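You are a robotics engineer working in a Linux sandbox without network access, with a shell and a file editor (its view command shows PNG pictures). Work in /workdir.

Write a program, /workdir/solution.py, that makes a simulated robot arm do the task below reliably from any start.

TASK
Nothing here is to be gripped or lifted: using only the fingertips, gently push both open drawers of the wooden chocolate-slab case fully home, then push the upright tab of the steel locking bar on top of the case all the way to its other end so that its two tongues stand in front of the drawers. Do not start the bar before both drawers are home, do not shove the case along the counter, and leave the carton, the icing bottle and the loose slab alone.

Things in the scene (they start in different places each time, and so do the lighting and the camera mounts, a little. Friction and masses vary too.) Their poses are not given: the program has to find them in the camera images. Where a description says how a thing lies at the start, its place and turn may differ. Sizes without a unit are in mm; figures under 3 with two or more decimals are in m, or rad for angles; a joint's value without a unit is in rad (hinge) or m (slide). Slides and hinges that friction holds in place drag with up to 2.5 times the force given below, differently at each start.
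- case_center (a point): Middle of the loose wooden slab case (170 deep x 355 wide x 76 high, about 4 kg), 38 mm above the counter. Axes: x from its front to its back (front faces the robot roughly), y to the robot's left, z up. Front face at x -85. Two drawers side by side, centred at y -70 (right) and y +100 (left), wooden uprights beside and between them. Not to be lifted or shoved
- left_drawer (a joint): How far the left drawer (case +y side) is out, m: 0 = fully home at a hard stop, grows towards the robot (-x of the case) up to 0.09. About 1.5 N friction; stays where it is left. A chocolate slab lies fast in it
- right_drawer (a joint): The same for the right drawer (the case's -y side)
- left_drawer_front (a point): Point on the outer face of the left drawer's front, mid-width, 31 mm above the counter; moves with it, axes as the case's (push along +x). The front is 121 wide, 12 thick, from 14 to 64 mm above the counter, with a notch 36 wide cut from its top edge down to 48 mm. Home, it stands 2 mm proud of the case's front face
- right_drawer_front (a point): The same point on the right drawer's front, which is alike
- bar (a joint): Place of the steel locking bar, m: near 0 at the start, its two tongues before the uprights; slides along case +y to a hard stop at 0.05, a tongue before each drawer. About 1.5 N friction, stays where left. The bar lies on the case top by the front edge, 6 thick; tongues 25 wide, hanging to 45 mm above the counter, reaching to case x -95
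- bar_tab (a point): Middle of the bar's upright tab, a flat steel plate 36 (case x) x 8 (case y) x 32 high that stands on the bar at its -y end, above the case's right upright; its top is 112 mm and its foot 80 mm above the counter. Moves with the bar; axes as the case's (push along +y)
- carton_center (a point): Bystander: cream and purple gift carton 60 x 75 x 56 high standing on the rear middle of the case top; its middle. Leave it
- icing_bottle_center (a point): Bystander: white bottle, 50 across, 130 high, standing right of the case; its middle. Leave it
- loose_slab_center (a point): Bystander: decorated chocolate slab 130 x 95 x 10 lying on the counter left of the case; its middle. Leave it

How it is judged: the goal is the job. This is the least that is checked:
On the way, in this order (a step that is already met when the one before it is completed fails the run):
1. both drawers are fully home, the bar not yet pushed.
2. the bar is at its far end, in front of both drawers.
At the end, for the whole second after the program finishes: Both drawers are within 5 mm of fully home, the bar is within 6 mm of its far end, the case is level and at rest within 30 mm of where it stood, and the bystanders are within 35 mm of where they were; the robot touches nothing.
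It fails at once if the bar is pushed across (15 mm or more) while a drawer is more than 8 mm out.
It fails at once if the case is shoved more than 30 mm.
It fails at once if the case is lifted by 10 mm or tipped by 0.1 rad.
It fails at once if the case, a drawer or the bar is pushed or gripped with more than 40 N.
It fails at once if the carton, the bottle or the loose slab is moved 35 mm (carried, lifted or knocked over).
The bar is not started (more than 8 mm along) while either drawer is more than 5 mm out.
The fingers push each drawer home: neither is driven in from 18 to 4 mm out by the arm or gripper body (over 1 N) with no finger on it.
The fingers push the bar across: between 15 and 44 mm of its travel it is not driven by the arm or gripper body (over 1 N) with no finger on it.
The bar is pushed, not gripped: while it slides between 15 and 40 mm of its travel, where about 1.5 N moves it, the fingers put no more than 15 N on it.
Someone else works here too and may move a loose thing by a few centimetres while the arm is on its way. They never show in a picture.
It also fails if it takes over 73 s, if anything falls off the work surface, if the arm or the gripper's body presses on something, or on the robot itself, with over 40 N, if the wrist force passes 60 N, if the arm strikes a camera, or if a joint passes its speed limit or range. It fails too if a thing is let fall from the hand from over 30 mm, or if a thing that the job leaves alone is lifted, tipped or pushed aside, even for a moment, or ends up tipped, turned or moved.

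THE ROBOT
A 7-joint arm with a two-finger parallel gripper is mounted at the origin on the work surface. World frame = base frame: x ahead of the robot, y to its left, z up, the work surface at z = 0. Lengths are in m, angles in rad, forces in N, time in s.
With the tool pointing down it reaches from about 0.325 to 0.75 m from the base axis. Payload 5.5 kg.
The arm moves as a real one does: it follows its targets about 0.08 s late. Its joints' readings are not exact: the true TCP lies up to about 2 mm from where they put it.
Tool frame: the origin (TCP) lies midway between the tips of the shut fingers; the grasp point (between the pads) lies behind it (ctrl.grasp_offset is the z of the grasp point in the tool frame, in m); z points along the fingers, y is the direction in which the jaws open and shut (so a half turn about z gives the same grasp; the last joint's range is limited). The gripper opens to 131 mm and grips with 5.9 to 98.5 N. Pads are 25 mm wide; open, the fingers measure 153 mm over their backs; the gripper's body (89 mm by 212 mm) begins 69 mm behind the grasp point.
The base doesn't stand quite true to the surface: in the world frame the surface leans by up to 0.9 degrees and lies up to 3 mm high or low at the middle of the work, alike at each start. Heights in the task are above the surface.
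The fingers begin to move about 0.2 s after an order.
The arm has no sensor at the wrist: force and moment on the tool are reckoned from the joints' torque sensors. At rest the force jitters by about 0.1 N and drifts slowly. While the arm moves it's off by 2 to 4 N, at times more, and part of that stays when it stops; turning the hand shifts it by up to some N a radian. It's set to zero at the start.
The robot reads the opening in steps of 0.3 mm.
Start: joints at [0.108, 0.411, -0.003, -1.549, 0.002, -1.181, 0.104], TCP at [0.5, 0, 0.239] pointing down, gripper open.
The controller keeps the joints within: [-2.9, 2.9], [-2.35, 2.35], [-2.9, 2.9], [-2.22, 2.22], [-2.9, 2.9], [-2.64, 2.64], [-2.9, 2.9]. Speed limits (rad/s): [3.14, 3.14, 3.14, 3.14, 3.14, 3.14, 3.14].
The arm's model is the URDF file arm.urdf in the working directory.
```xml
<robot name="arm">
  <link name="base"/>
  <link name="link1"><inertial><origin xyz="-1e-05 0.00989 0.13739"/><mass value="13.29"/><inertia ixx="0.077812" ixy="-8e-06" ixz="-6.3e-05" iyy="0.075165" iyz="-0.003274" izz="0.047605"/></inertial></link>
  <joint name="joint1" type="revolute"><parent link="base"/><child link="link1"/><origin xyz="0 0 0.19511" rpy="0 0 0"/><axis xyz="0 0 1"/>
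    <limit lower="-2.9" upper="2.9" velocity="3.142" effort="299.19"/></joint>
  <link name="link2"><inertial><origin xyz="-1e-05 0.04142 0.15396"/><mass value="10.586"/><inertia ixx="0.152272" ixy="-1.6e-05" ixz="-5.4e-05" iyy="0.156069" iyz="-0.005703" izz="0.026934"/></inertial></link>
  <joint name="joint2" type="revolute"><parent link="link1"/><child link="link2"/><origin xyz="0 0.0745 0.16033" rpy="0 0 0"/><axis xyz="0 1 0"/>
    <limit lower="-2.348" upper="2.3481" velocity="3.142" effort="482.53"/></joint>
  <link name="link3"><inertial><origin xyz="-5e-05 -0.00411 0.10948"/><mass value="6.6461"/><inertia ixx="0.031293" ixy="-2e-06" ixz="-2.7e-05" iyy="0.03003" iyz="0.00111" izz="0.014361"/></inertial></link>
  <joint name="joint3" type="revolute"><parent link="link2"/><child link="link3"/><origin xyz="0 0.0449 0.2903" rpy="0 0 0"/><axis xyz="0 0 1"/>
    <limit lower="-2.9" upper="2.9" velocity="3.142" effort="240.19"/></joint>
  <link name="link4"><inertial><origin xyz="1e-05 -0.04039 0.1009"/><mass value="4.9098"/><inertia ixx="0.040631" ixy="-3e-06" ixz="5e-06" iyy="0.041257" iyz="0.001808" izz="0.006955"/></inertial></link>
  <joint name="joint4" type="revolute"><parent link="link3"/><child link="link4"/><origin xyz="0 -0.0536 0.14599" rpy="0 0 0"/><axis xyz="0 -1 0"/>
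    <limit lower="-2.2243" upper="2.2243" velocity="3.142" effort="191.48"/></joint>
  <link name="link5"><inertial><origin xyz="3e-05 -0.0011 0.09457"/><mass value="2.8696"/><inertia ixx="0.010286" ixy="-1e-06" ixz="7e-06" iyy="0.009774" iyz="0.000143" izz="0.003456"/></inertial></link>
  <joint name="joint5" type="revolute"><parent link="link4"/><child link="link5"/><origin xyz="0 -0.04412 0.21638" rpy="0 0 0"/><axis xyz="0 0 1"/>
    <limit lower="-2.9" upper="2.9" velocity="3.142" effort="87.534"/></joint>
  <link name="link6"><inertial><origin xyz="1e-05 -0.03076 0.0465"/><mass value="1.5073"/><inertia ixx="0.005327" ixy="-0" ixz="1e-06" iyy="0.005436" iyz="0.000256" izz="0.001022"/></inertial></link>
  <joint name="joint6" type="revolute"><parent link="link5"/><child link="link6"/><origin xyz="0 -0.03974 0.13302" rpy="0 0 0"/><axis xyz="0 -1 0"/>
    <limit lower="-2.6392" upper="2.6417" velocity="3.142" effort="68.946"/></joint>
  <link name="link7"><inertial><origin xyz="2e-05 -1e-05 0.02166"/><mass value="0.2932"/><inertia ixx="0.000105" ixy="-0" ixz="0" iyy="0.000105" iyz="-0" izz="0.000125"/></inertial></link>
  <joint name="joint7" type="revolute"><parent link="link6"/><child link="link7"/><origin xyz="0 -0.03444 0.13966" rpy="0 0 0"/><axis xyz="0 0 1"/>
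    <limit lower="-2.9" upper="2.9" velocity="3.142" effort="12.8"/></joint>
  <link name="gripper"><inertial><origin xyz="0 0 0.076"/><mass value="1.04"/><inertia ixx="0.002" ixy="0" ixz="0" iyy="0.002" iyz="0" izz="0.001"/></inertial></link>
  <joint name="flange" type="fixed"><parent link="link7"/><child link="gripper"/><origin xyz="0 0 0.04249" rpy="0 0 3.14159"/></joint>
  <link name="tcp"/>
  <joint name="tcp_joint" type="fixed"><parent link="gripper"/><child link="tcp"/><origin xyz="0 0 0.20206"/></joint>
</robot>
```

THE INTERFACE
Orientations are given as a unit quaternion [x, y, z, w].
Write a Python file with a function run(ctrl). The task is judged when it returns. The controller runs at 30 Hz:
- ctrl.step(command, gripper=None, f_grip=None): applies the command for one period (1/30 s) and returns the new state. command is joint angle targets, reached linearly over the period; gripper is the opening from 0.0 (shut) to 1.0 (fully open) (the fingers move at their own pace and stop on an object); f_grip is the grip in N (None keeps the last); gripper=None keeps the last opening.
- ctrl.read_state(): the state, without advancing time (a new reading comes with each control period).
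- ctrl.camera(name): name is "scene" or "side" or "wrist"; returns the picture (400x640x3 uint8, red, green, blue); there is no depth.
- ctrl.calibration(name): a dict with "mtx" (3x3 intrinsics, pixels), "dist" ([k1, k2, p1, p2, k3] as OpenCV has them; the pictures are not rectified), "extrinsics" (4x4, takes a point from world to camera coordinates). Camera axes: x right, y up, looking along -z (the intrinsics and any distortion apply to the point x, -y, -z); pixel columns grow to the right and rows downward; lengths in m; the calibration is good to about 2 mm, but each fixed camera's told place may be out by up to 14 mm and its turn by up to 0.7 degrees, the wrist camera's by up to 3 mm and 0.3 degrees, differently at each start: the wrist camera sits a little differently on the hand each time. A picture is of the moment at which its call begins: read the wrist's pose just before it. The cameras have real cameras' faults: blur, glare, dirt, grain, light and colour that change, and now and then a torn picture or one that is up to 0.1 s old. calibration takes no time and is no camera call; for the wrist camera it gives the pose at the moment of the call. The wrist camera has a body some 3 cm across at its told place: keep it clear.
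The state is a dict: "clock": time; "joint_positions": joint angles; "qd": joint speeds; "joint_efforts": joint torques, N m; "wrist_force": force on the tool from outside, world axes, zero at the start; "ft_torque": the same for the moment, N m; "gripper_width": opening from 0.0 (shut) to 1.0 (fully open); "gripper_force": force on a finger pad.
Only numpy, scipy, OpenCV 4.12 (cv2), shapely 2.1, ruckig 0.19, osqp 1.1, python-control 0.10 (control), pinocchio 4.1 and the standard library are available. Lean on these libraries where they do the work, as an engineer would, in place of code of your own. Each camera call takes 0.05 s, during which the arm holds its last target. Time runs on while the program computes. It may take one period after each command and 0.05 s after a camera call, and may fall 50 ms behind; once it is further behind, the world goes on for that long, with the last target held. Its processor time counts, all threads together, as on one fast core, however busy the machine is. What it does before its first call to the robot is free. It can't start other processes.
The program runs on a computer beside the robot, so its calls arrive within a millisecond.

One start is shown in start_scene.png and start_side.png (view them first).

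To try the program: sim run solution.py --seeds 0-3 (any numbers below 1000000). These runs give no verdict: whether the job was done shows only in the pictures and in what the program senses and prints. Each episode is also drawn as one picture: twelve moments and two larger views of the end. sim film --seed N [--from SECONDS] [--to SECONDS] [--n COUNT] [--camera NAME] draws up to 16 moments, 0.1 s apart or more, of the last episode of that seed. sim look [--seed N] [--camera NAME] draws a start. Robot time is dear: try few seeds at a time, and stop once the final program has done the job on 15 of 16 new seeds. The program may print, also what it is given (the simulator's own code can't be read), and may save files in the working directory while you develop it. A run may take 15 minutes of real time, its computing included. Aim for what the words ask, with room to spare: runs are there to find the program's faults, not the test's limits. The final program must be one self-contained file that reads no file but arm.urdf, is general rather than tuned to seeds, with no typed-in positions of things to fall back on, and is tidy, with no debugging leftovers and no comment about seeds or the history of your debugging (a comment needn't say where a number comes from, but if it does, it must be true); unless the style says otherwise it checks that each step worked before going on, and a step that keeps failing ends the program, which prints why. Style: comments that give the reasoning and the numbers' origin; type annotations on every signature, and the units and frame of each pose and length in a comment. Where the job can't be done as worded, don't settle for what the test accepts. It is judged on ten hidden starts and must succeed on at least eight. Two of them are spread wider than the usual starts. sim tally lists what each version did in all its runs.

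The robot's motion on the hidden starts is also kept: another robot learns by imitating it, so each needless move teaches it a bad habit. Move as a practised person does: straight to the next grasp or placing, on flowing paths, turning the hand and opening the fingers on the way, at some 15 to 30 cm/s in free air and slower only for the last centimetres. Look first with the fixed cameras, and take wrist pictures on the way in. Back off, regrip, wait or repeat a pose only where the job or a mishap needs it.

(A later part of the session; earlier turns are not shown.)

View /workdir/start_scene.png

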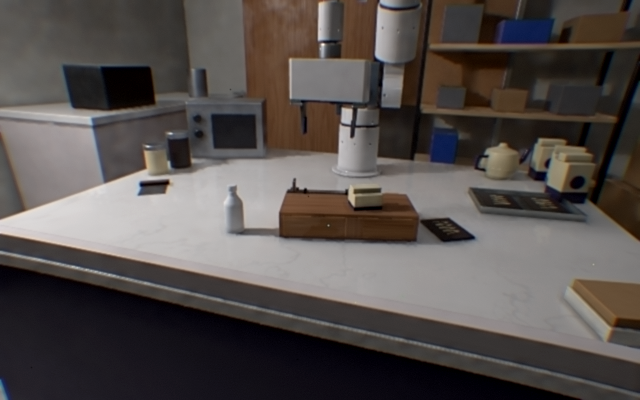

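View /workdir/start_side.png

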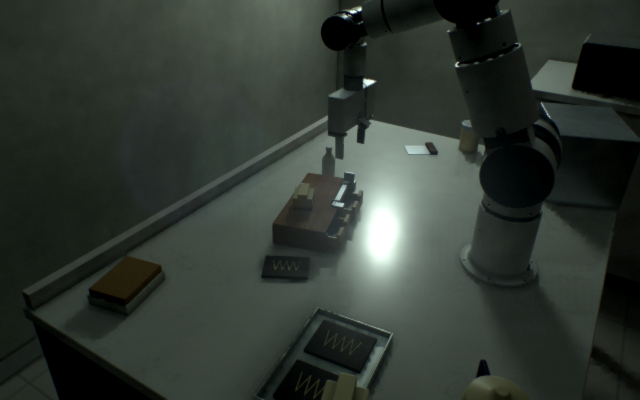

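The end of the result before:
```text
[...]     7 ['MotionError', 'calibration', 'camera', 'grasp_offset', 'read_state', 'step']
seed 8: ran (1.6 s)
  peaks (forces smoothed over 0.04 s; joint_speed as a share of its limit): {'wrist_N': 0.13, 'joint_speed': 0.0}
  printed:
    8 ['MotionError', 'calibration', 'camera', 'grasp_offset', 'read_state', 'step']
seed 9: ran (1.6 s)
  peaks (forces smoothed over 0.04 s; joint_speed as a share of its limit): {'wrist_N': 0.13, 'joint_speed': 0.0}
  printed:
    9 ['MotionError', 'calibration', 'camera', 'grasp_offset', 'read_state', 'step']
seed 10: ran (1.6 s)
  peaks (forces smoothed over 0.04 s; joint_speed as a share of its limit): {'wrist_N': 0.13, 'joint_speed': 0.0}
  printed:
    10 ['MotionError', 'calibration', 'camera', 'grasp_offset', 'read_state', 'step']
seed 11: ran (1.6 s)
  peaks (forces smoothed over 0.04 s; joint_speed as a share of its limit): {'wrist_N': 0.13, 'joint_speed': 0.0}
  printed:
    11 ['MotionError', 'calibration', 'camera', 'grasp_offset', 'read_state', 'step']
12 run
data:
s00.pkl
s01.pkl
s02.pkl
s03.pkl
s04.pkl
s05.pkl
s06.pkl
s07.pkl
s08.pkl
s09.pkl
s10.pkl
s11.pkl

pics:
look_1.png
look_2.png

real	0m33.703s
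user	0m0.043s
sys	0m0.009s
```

```bash
cd /workdir; cat > dev/mont.py <<'E'
import pickle,cv2,numpy as np,glob
D=[pickle.load(open(f,'rb')) for f in sorted(glob.glob('data/s*.pkl'))]
for n in ('wrist','scene','side'):
    ims=[d[n][0][1][:,:,::-1] for d in D[:12]]
    cv2.imwrite(f'pics/m_{n}.png',np.vstack([np.hstack(ims[i:i+3]) for i in range(0,12,3)]))
    for d in D[:4]:
        print(n,np.linalg.inv(d[n][0][0]['extrinsics'])[:3,3].round(3), d[n][0][0]['mtx'][[0,0,1],[0,2,2]], d[n][0][0]['dist'])
E
python3 dev/mont.py
```

View /workdir/pics/m_wrist.png

View /workdir/pics/m_side.png

View /workdir/pics/m_scene.png

```text
wrist [ 0.573 -0.021  0.42 ] [195.09333333 321.64       202.55333333] [0. 0. 0. 0. 0.]
wrist [ 0.573 -0.021  0.42 ] [195.09333333 321.64       202.55333333] [0. 0. 0. 0. 0.]
wrist [ 0.573 -0.021  0.42 ] [195.09333333 321.64       202.55333333] [0. 0. 0. 0. 0.]
wrist [ 0.573 -0.021  0.42 ] [195.09333333 321.64       202.55333333] [0. 0. 0. 0. 0.]
scene [1.445 0.26  0.468] [355.13333333 319.5        199.5       ] [-0.05  0.06  0.    0.    0.  ]
scene [1.452 0.241 0.422] [355.13333333 319.5        199.5       ] [-0.05  0.06  0.    0.    0.  ]
scene [1.462 0.273 0.446] [355.13333333 319.5        199.5       ] [-0.05  0.06  0.    0.    0.  ]
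scene [1.464 0.259 0.448] [355.13333333 319.5        199.5       ] [-0.05  0.06  0.    0.    0.  ]
side [-0.162  1.304  0.883] [505.43333333 315.96666667 187.28888889] [0. 0. 0. 0. 0.]
side [-0.162  1.317  0.898] [505.43333333 315.96666667 187.28888889] [0. 0. 0. 0. 0.]
side [-0.164  1.326  0.922] [505.43333333 315.96666667 187.28888889] [0. 0. 0. 0. 0.]
side [-0.182  1.335  0.887] [505.43333333 315.96666667 187.28888889] [0. 0. 0. 0. 0.]
```

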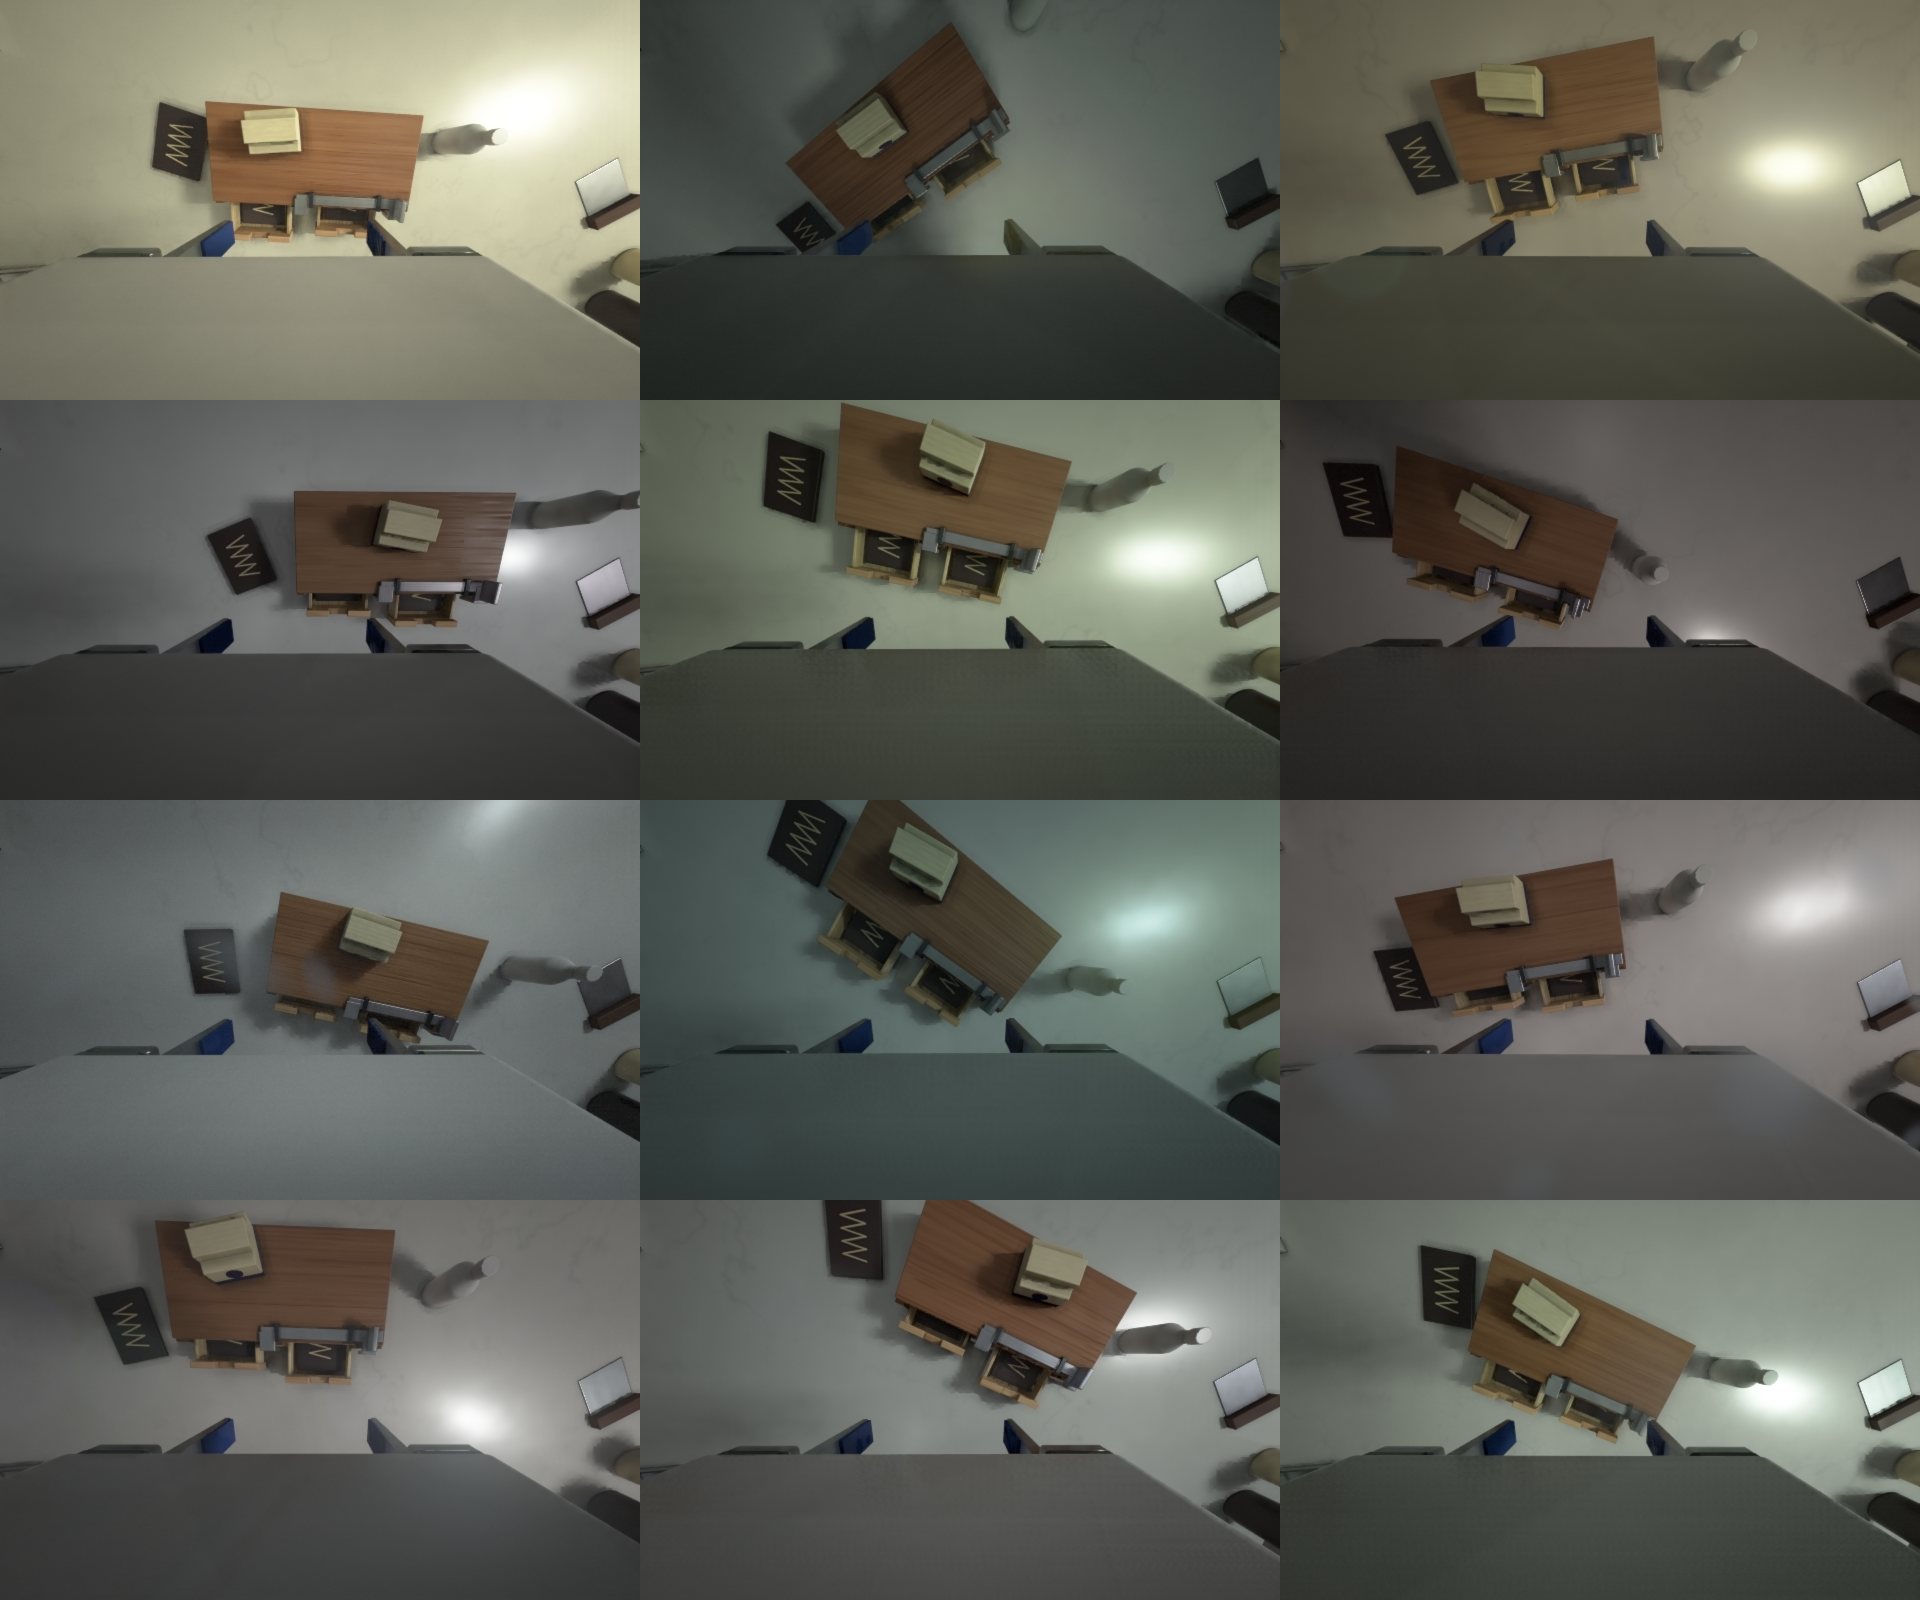

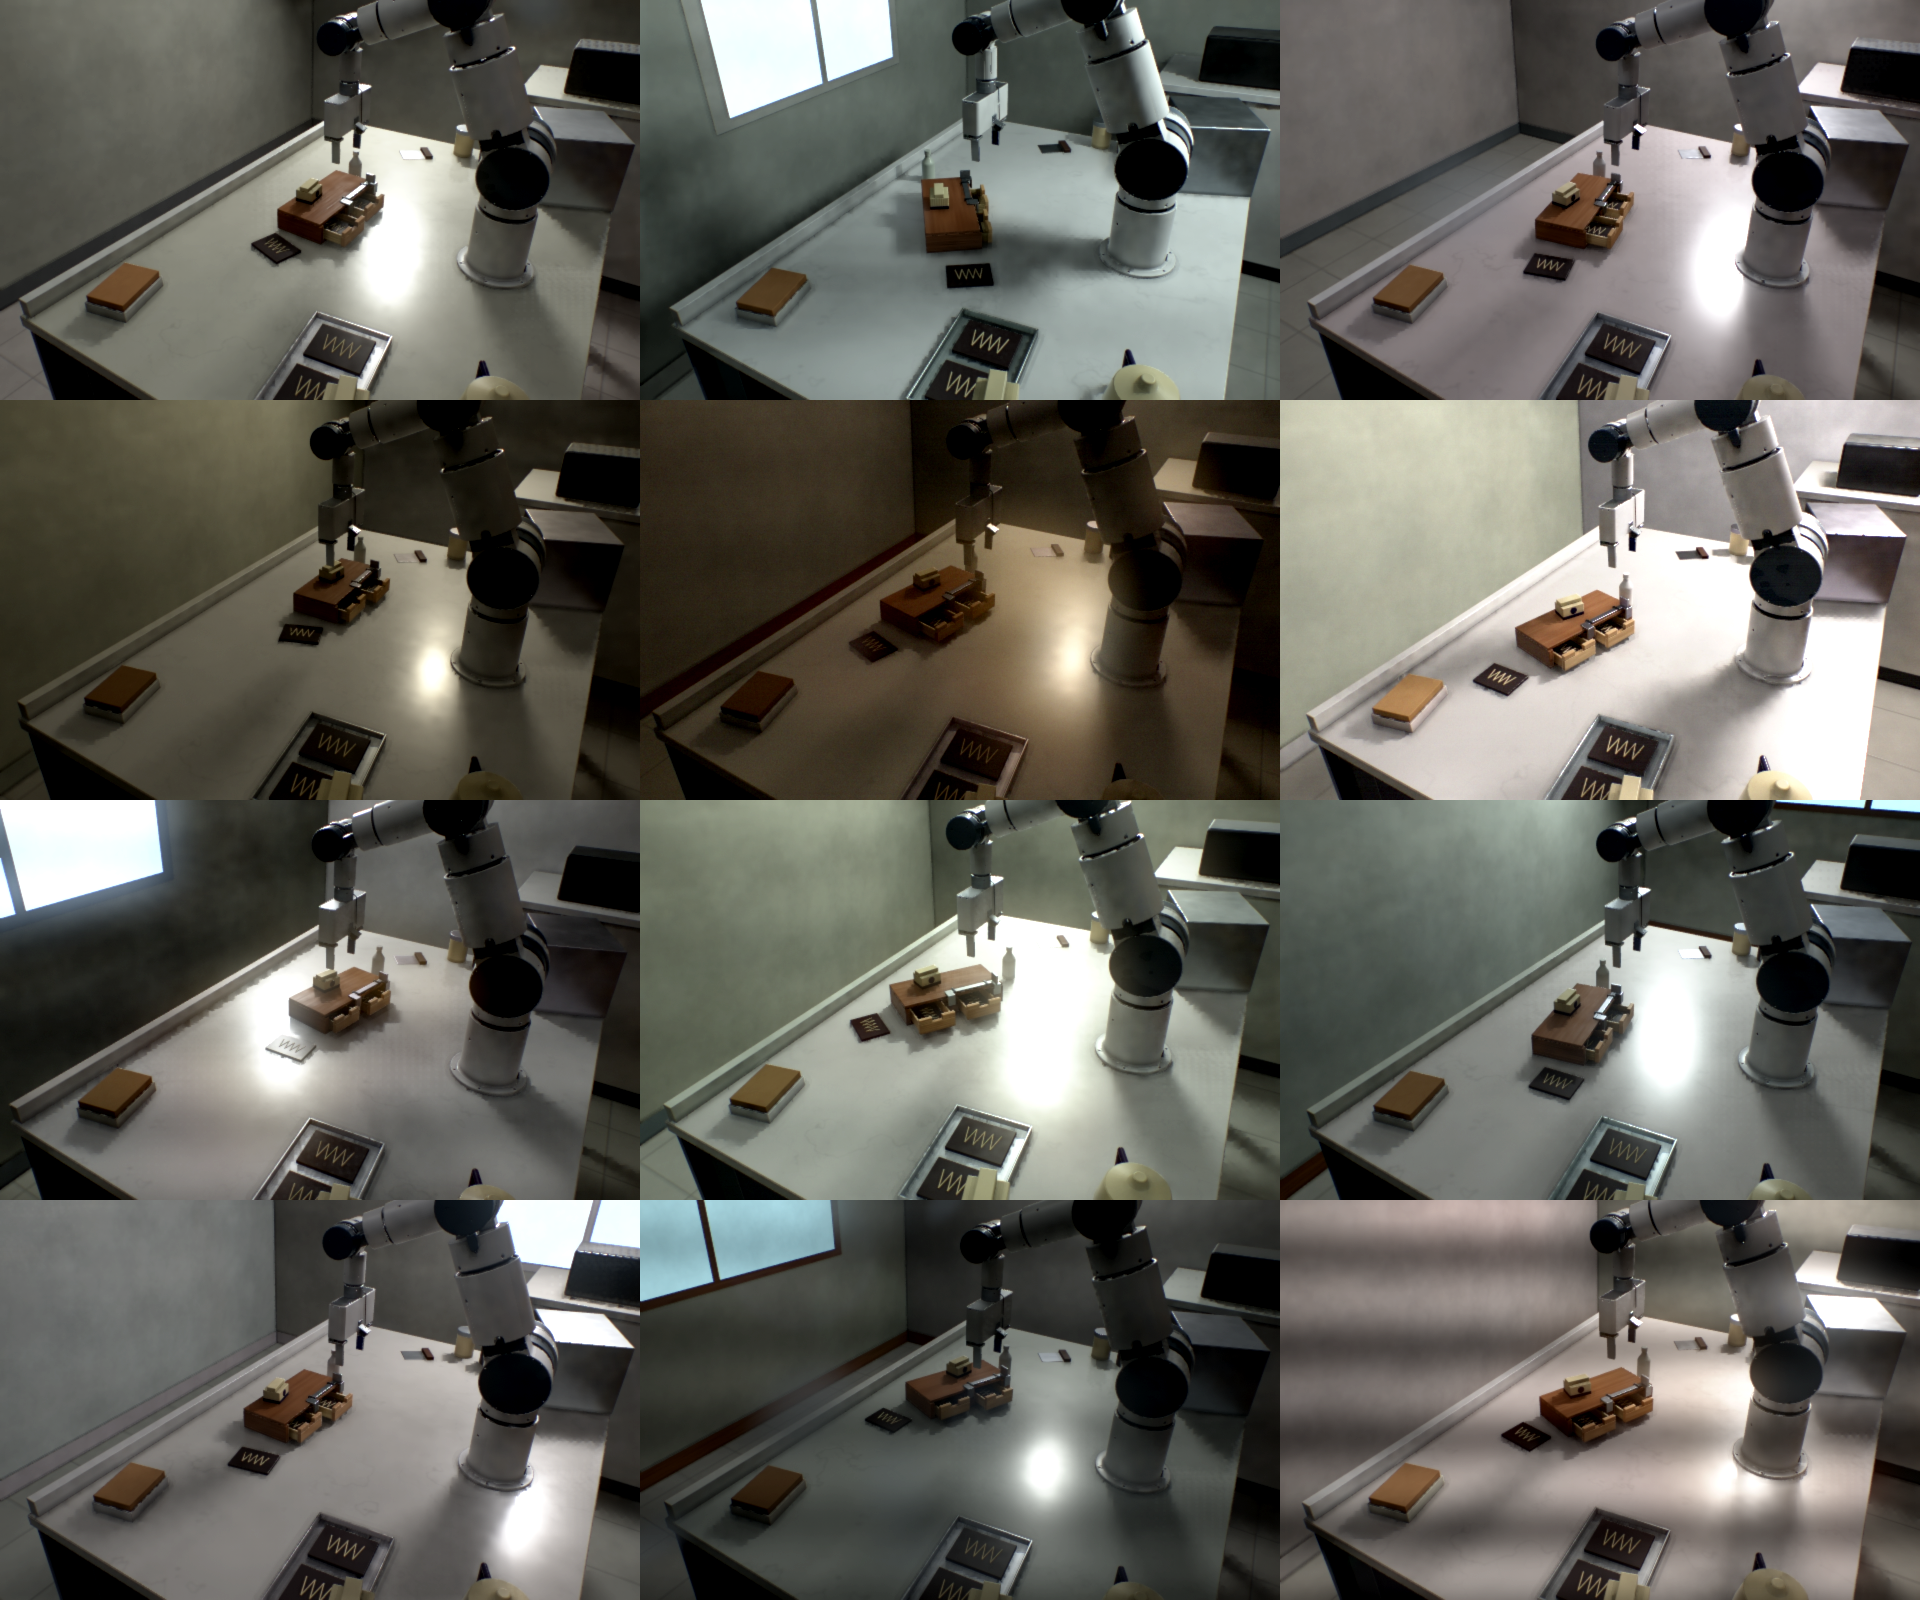

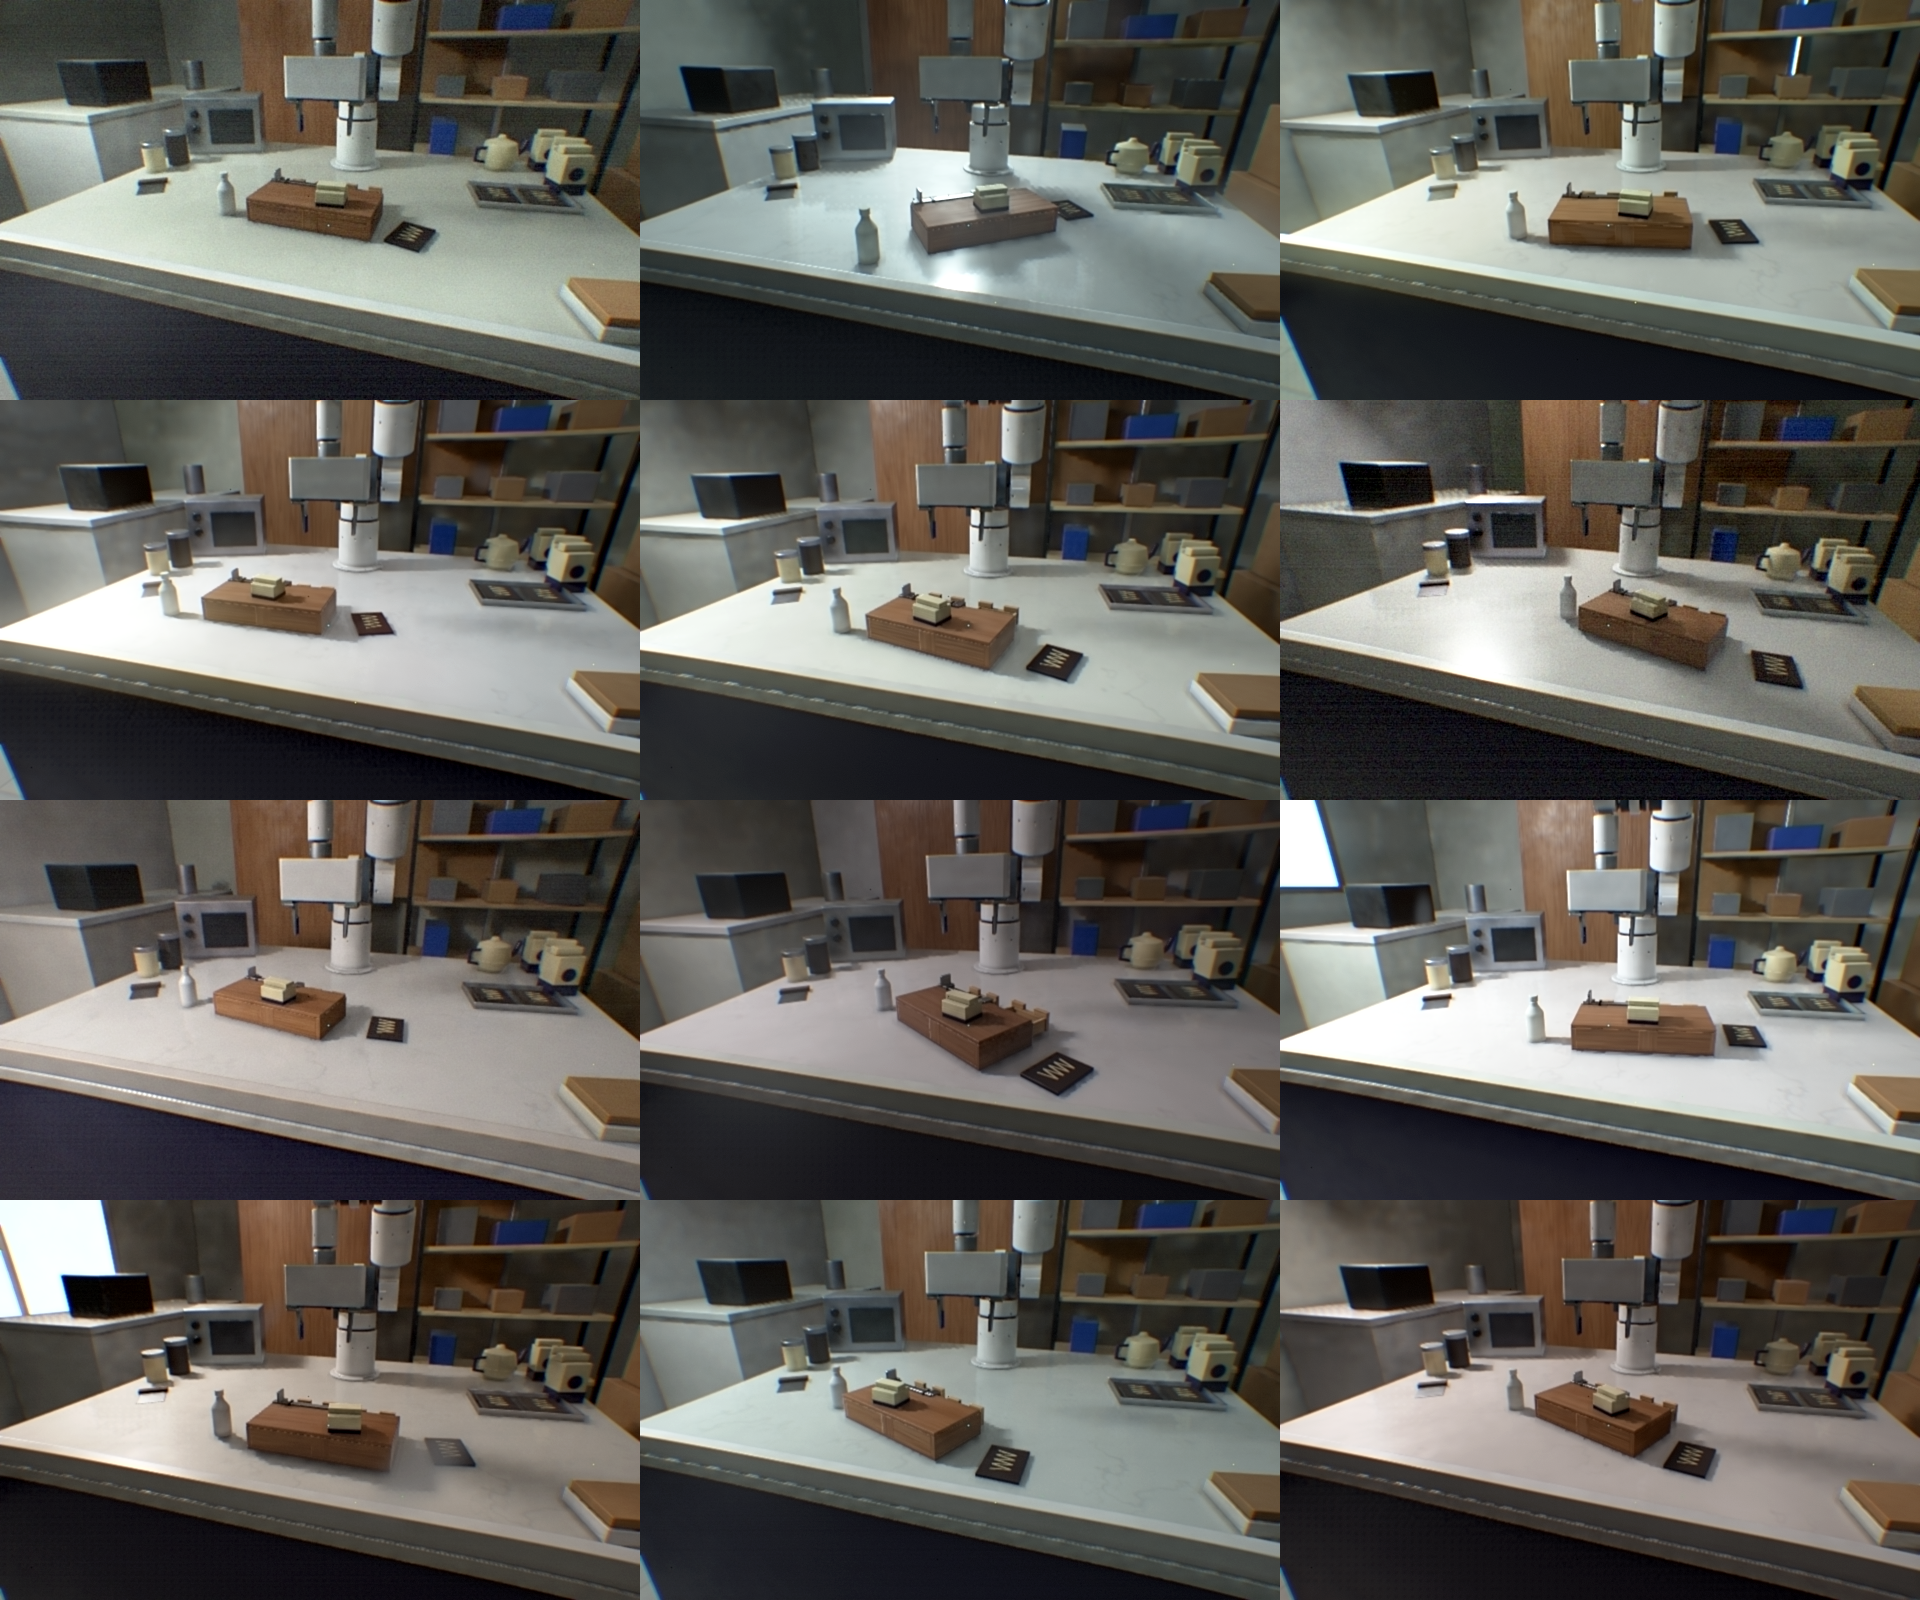

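```bash
cd /workdir; cat > dev/z.py <<'E'
import pickle,cv2,numpy as np,glob
D=[pickle.load(open(f,'rb')) for f in sorted(glob.glob('data/s*.pkl'))]
def c(k,n,x,y,w=300,h=200,s=3): 
    im=D[k][n][0][1][y:y+h,x:x+w,::-1].astype(np.float32); im=np.clip(im/np.percentile(im,98)*255,0,255).astype(np.uint8)
    return cv2.resize(im,None,fx=s,fy=s,interpolation=cv2.INTER_CUBIC)
cv2.imwrite('pics/z.png',np.vstack([np.hstack([c(4,'wrist',170,10),c(9,'wrist',130,0)]),np.hstack([c(5,'side',220,170,150,100,6),c(7,'side',230,140,150,100,6)])]))
E
python3 dev/z.py
```

View /workdir/pics/z.png

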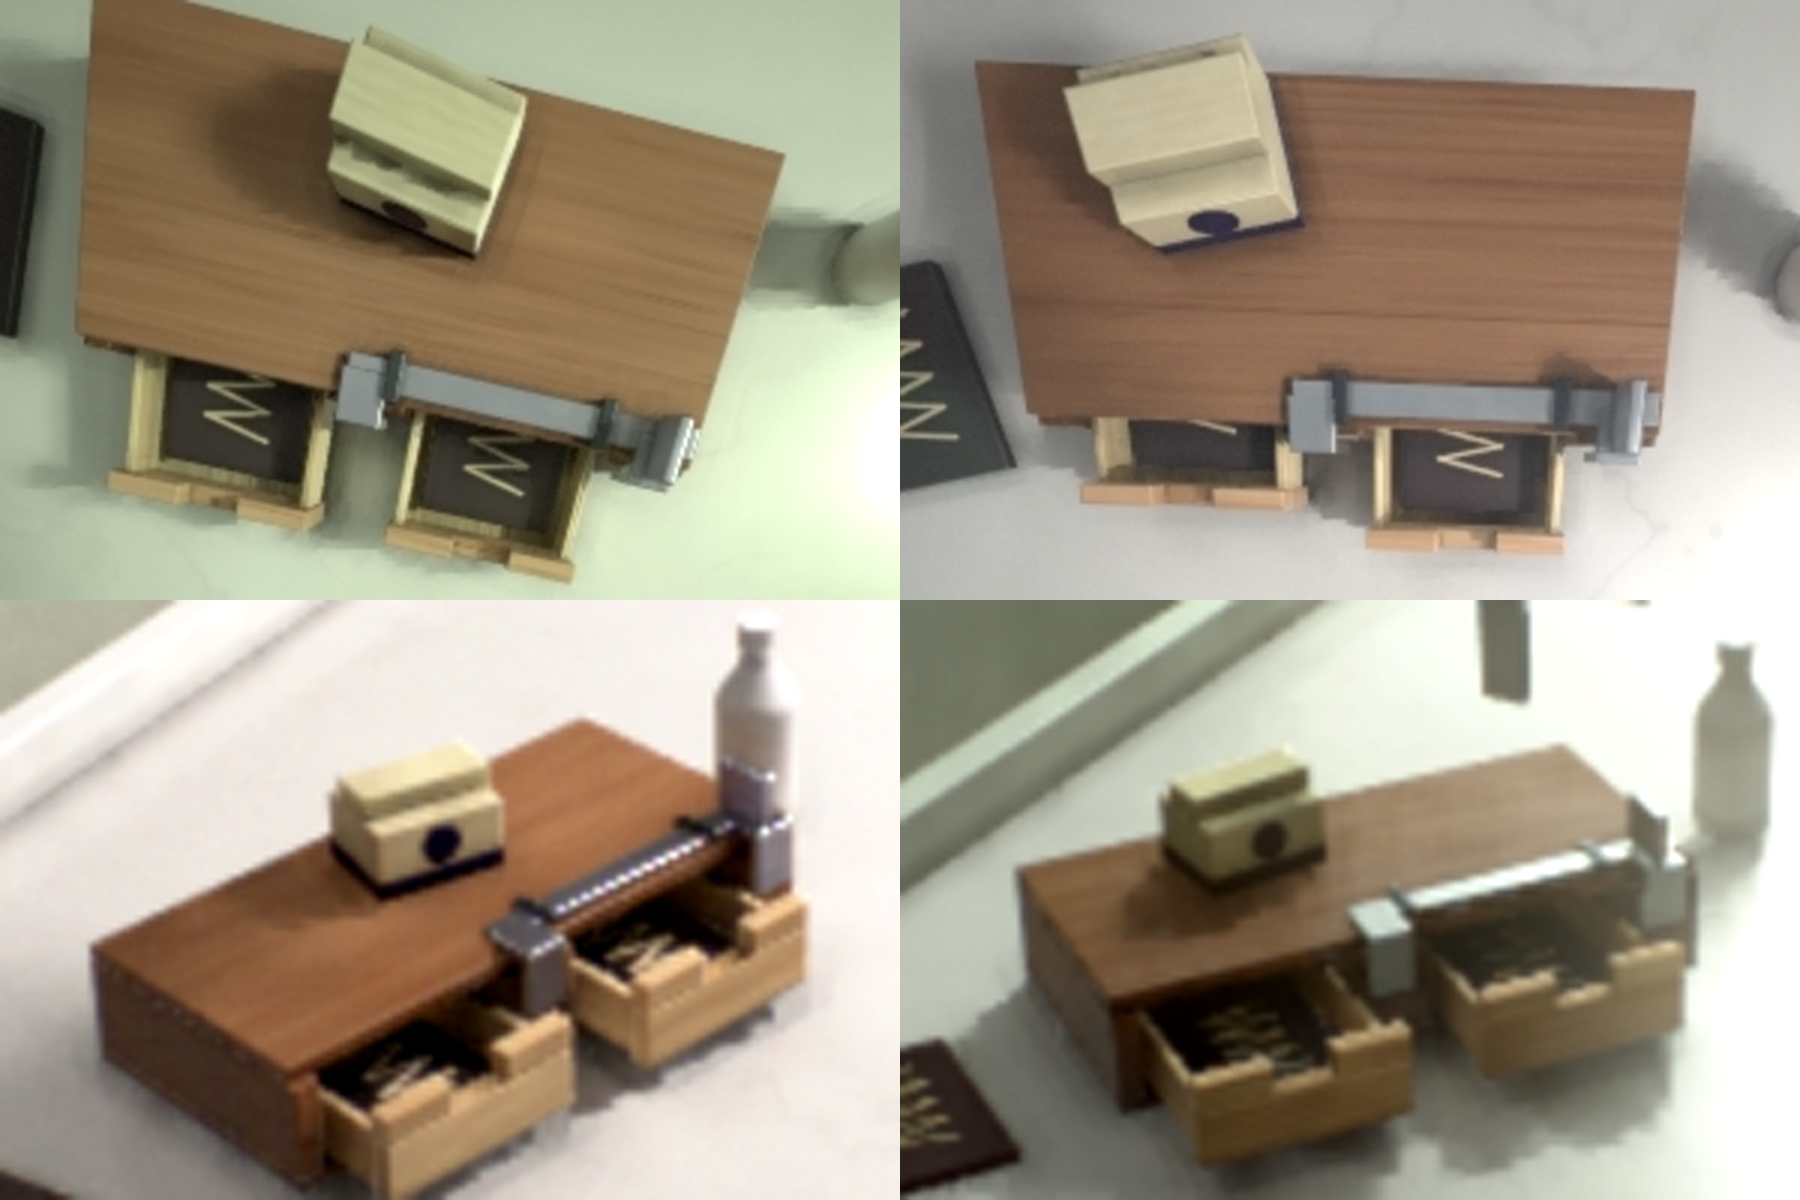

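```bash
cd /workdir; cat > dev/c1.py <<'E'
import pickle,cv2,numpy as np,glob,time
from scipy.optimize import minimize
D=[pickle.load(open(f,'rb')) for f in sorted(glob.glob('data/s*.pkl'))]
def proj(cal,P):
    E=cal['extrinsics'];c=P@E[:3,:3].T+E[:3,3]
    x=c[...,0]/-c[...,2];y=-c[...,1]/-c[...,2];k=cal['dist'];r=x*x+y*y;s=1+k[0]*r+k[1]*r*r
    K=cal['mtx'];return np.stack([K[0,0]*x*s+K[0,2],K[1,1]*y*s+K[1,2]],-1).astype(np.float32)
def red(im):
    L=np.log(cv2.GaussianBlur(im.astype(np.float32),(0,0),0.7)+8);return L[...,0]-0.5*(L[...,1]+L[...,2])
X,Y=np.meshgrid(np.arange(.3,.95,.005),np.arange(-.45,.45,.005),indexing='ij')
G=np.stack([X,Y,0*X+.076],-1)
rows=[];poses=[];rect=[]
for d in D:
    ms=[]
    for n in ('wrist','scene','side'):
        cal,im=d[n][0];uv=proj(cal,G);w=cv2.remap(red(im),uv,None,cv2.INTER_LINEAR,borderValue=np.nan)
        if n=='wrist': w[uv[...,1]>250]=np.nan
        w=w-np.nanmedian(w);ms.append(w)
    m=[np.nan_to_num(np.clip(w/.3,0,1)) for w in ms]; s=sum(m)/sum(np.isfinite(w) for w in ms).clip(1)
    s=s.astype(np.float32);best=(-1e9,)
    u,v=np.meshgrid(*[np.arange(-46,47)*.005]*2,indexing='ij')
    for a in np.radians(np.arange(-75,76,3)):
        cx=u*np.cos(a)+v*np.sin(a);cy=-u*np.sin(a)+v*np.cos(a);e=np.maximum(abs(cx)-.085,abs(cy)-.1775)
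        T=((e<0)/(e<0).sum()-((e>0)&(e<.025))/((e>0)&(e<.025)).sum()).astype(np.float32)
        r=cv2.filter2D(s,-1,T,borderType=cv2.BORDER_CONSTANT);i=np.unravel_index(r.argmax(),r.shape)
        if r[i]>best[0]:best=(r[i],X[i],Y[i],a)
    rows.append(np.vstack([np.clip(np.nan_to_num(w)*300+40,0,255) for w in ms]+[s*255]))
    cal,im=d['wrist'][0];F=red(im)
    t=np.linspace(-.9,.9,30);P=[];N=[]
    for p,nn in ((np.c_[0*t+.085,t*.1775],(1,0)),(np.c_[t*.085,0*t+.1775],(0,1)),(np.c_[t*.085,0*t-.1775],(0,-1))):
        P.append(p);N.append(np.tile(nn,(30,1)))
    P=np.vstack(P);N=np.vstack(N)
    def W(p,q,z): c,s_=np.cos(p[2]),np.sin(p[2]);return np.stack([p[0]+c*q[...,0]-s_*q[...,1],p[1]+s_*q[...,0]+c*q[...,1],0*q[...,0]+z+p[3]],-1)
    from scipy.ndimage import map_coordinates as mc
    def f(p,h):
        g=lambda q:mc(F,proj(cal,W(p,q,.076)).T[::-1].astype(float),order=1,mode='nearest')
        return -sum(np.mean(g(P-k*h*N)-g(P+k*h*N)) for k in (.33,.66,1))
    p=np.r_[best[1:],0]
    for h in (.015,.006,.002): p=minimize(f,p,args=(h,),method='Nelder-Mead',options=dict(initial_simplex=np.vstack([p,p+np.diag([h,h,h*5,h/2])/2]),xatol=1e-5,fatol=1e-6)).x
    print(np.round(best,3),p.round(4));poses.append(p)
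    a,b=np.meshgrid(np.arange(.1,-.2,-.0005),np.arange(.2,-.35,-.0005),indexing='ij')
    r=cv2.remap(im,proj(cal,W(p,np.stack([a,b],-1),.082)),None,cv2.INTER_CUBIC).astype(np.float32);rect.append(r/np.percentile(r,90)*220)
cv2.imwrite('pics/a.png',np.hstack(rows[:6]+rows[6:10]))
m=np.clip(np.mean(rect,0),0,255).astype(np.uint8)[:,:,::-1].copy()
m=cv2.resize(m[250:480,250:850],None,fx=3,fy=3,interpolation=cv2.INTER_CUBIC)
for y in range(70,-220,-10):
    c=int(((200-y)*2-250+.5)*3);cv2.line(m,(c,0),(c,25),(0,0,0));cv2.putText(m,str(y),(c-15,40),0,.4,(0,0,0))
for x in range(-30,-140,-10):
    c=int(((100-x)*2-250+.5)*3);cv2.line(m,(0,c),(25,c),(0,0,0));cv2.putText(m,str(x),(28,c+4),0,.4,(0,0,0))
cv2.imwrite('pics/b.png',m);np.save('data/poses.npy',poses)
E
python3 dev/c1.py
```

View /workdir/pics/a.png

View /workdir/pics/b.png

```text
[0.465 0.57  0.    0.   ] [ 5.609e-01 -3.000e-03 -5.860e-02 -1.000e-04]
[0.414 0.595 0.095 0.576] [ 0.5926  0.0931  0.6148 -0.0024]
[0.489 0.65  0.07  0.209] [ 0.6327  0.0634  0.1677 -0.0019]
[ 0.496  0.595 -0.145  0.   ] [ 0.5852 -0.1515 -0.0081 -0.002 ]
[0.441 0.675 0.01  0.   ] [ 0.6684  0.0015 -0.2144 -0.004 ]
[ 0.475  0.615  0.145 -0.209] [ 0.601   0.1484 -0.2965 -0.0023]
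[ 0.411  0.57  -0.115  0.   ] [ 0.5501 -0.1098 -0.2122 -0.002 ]
[ 0.387  0.67  -0.02  -0.785] [ 0.6388  0.0068 -0.6266 -0.0018]
[0.498 0.62  0.125 0.262] [0.604  0.1267 0.1531 0.0013]
[0.515 0.675 0.055 0.   ] [ 6.742e-01  5.190e-02 -3.430e-02 -4.000e-04]
[ 0.433  0.67  -0.095 -0.209] [ 0.6649 -0.1043 -0.4184 -0.0046]
[ 0.414  0.6    0.01  -0.367] [ 0.5811  0.0173 -0.412  -0.0031]
[ WARN:0@19.243] global loadsave.cpp:1063 imwrite_ Unsupported depth image for selected encoder is fallbacked to CV_8U.
```

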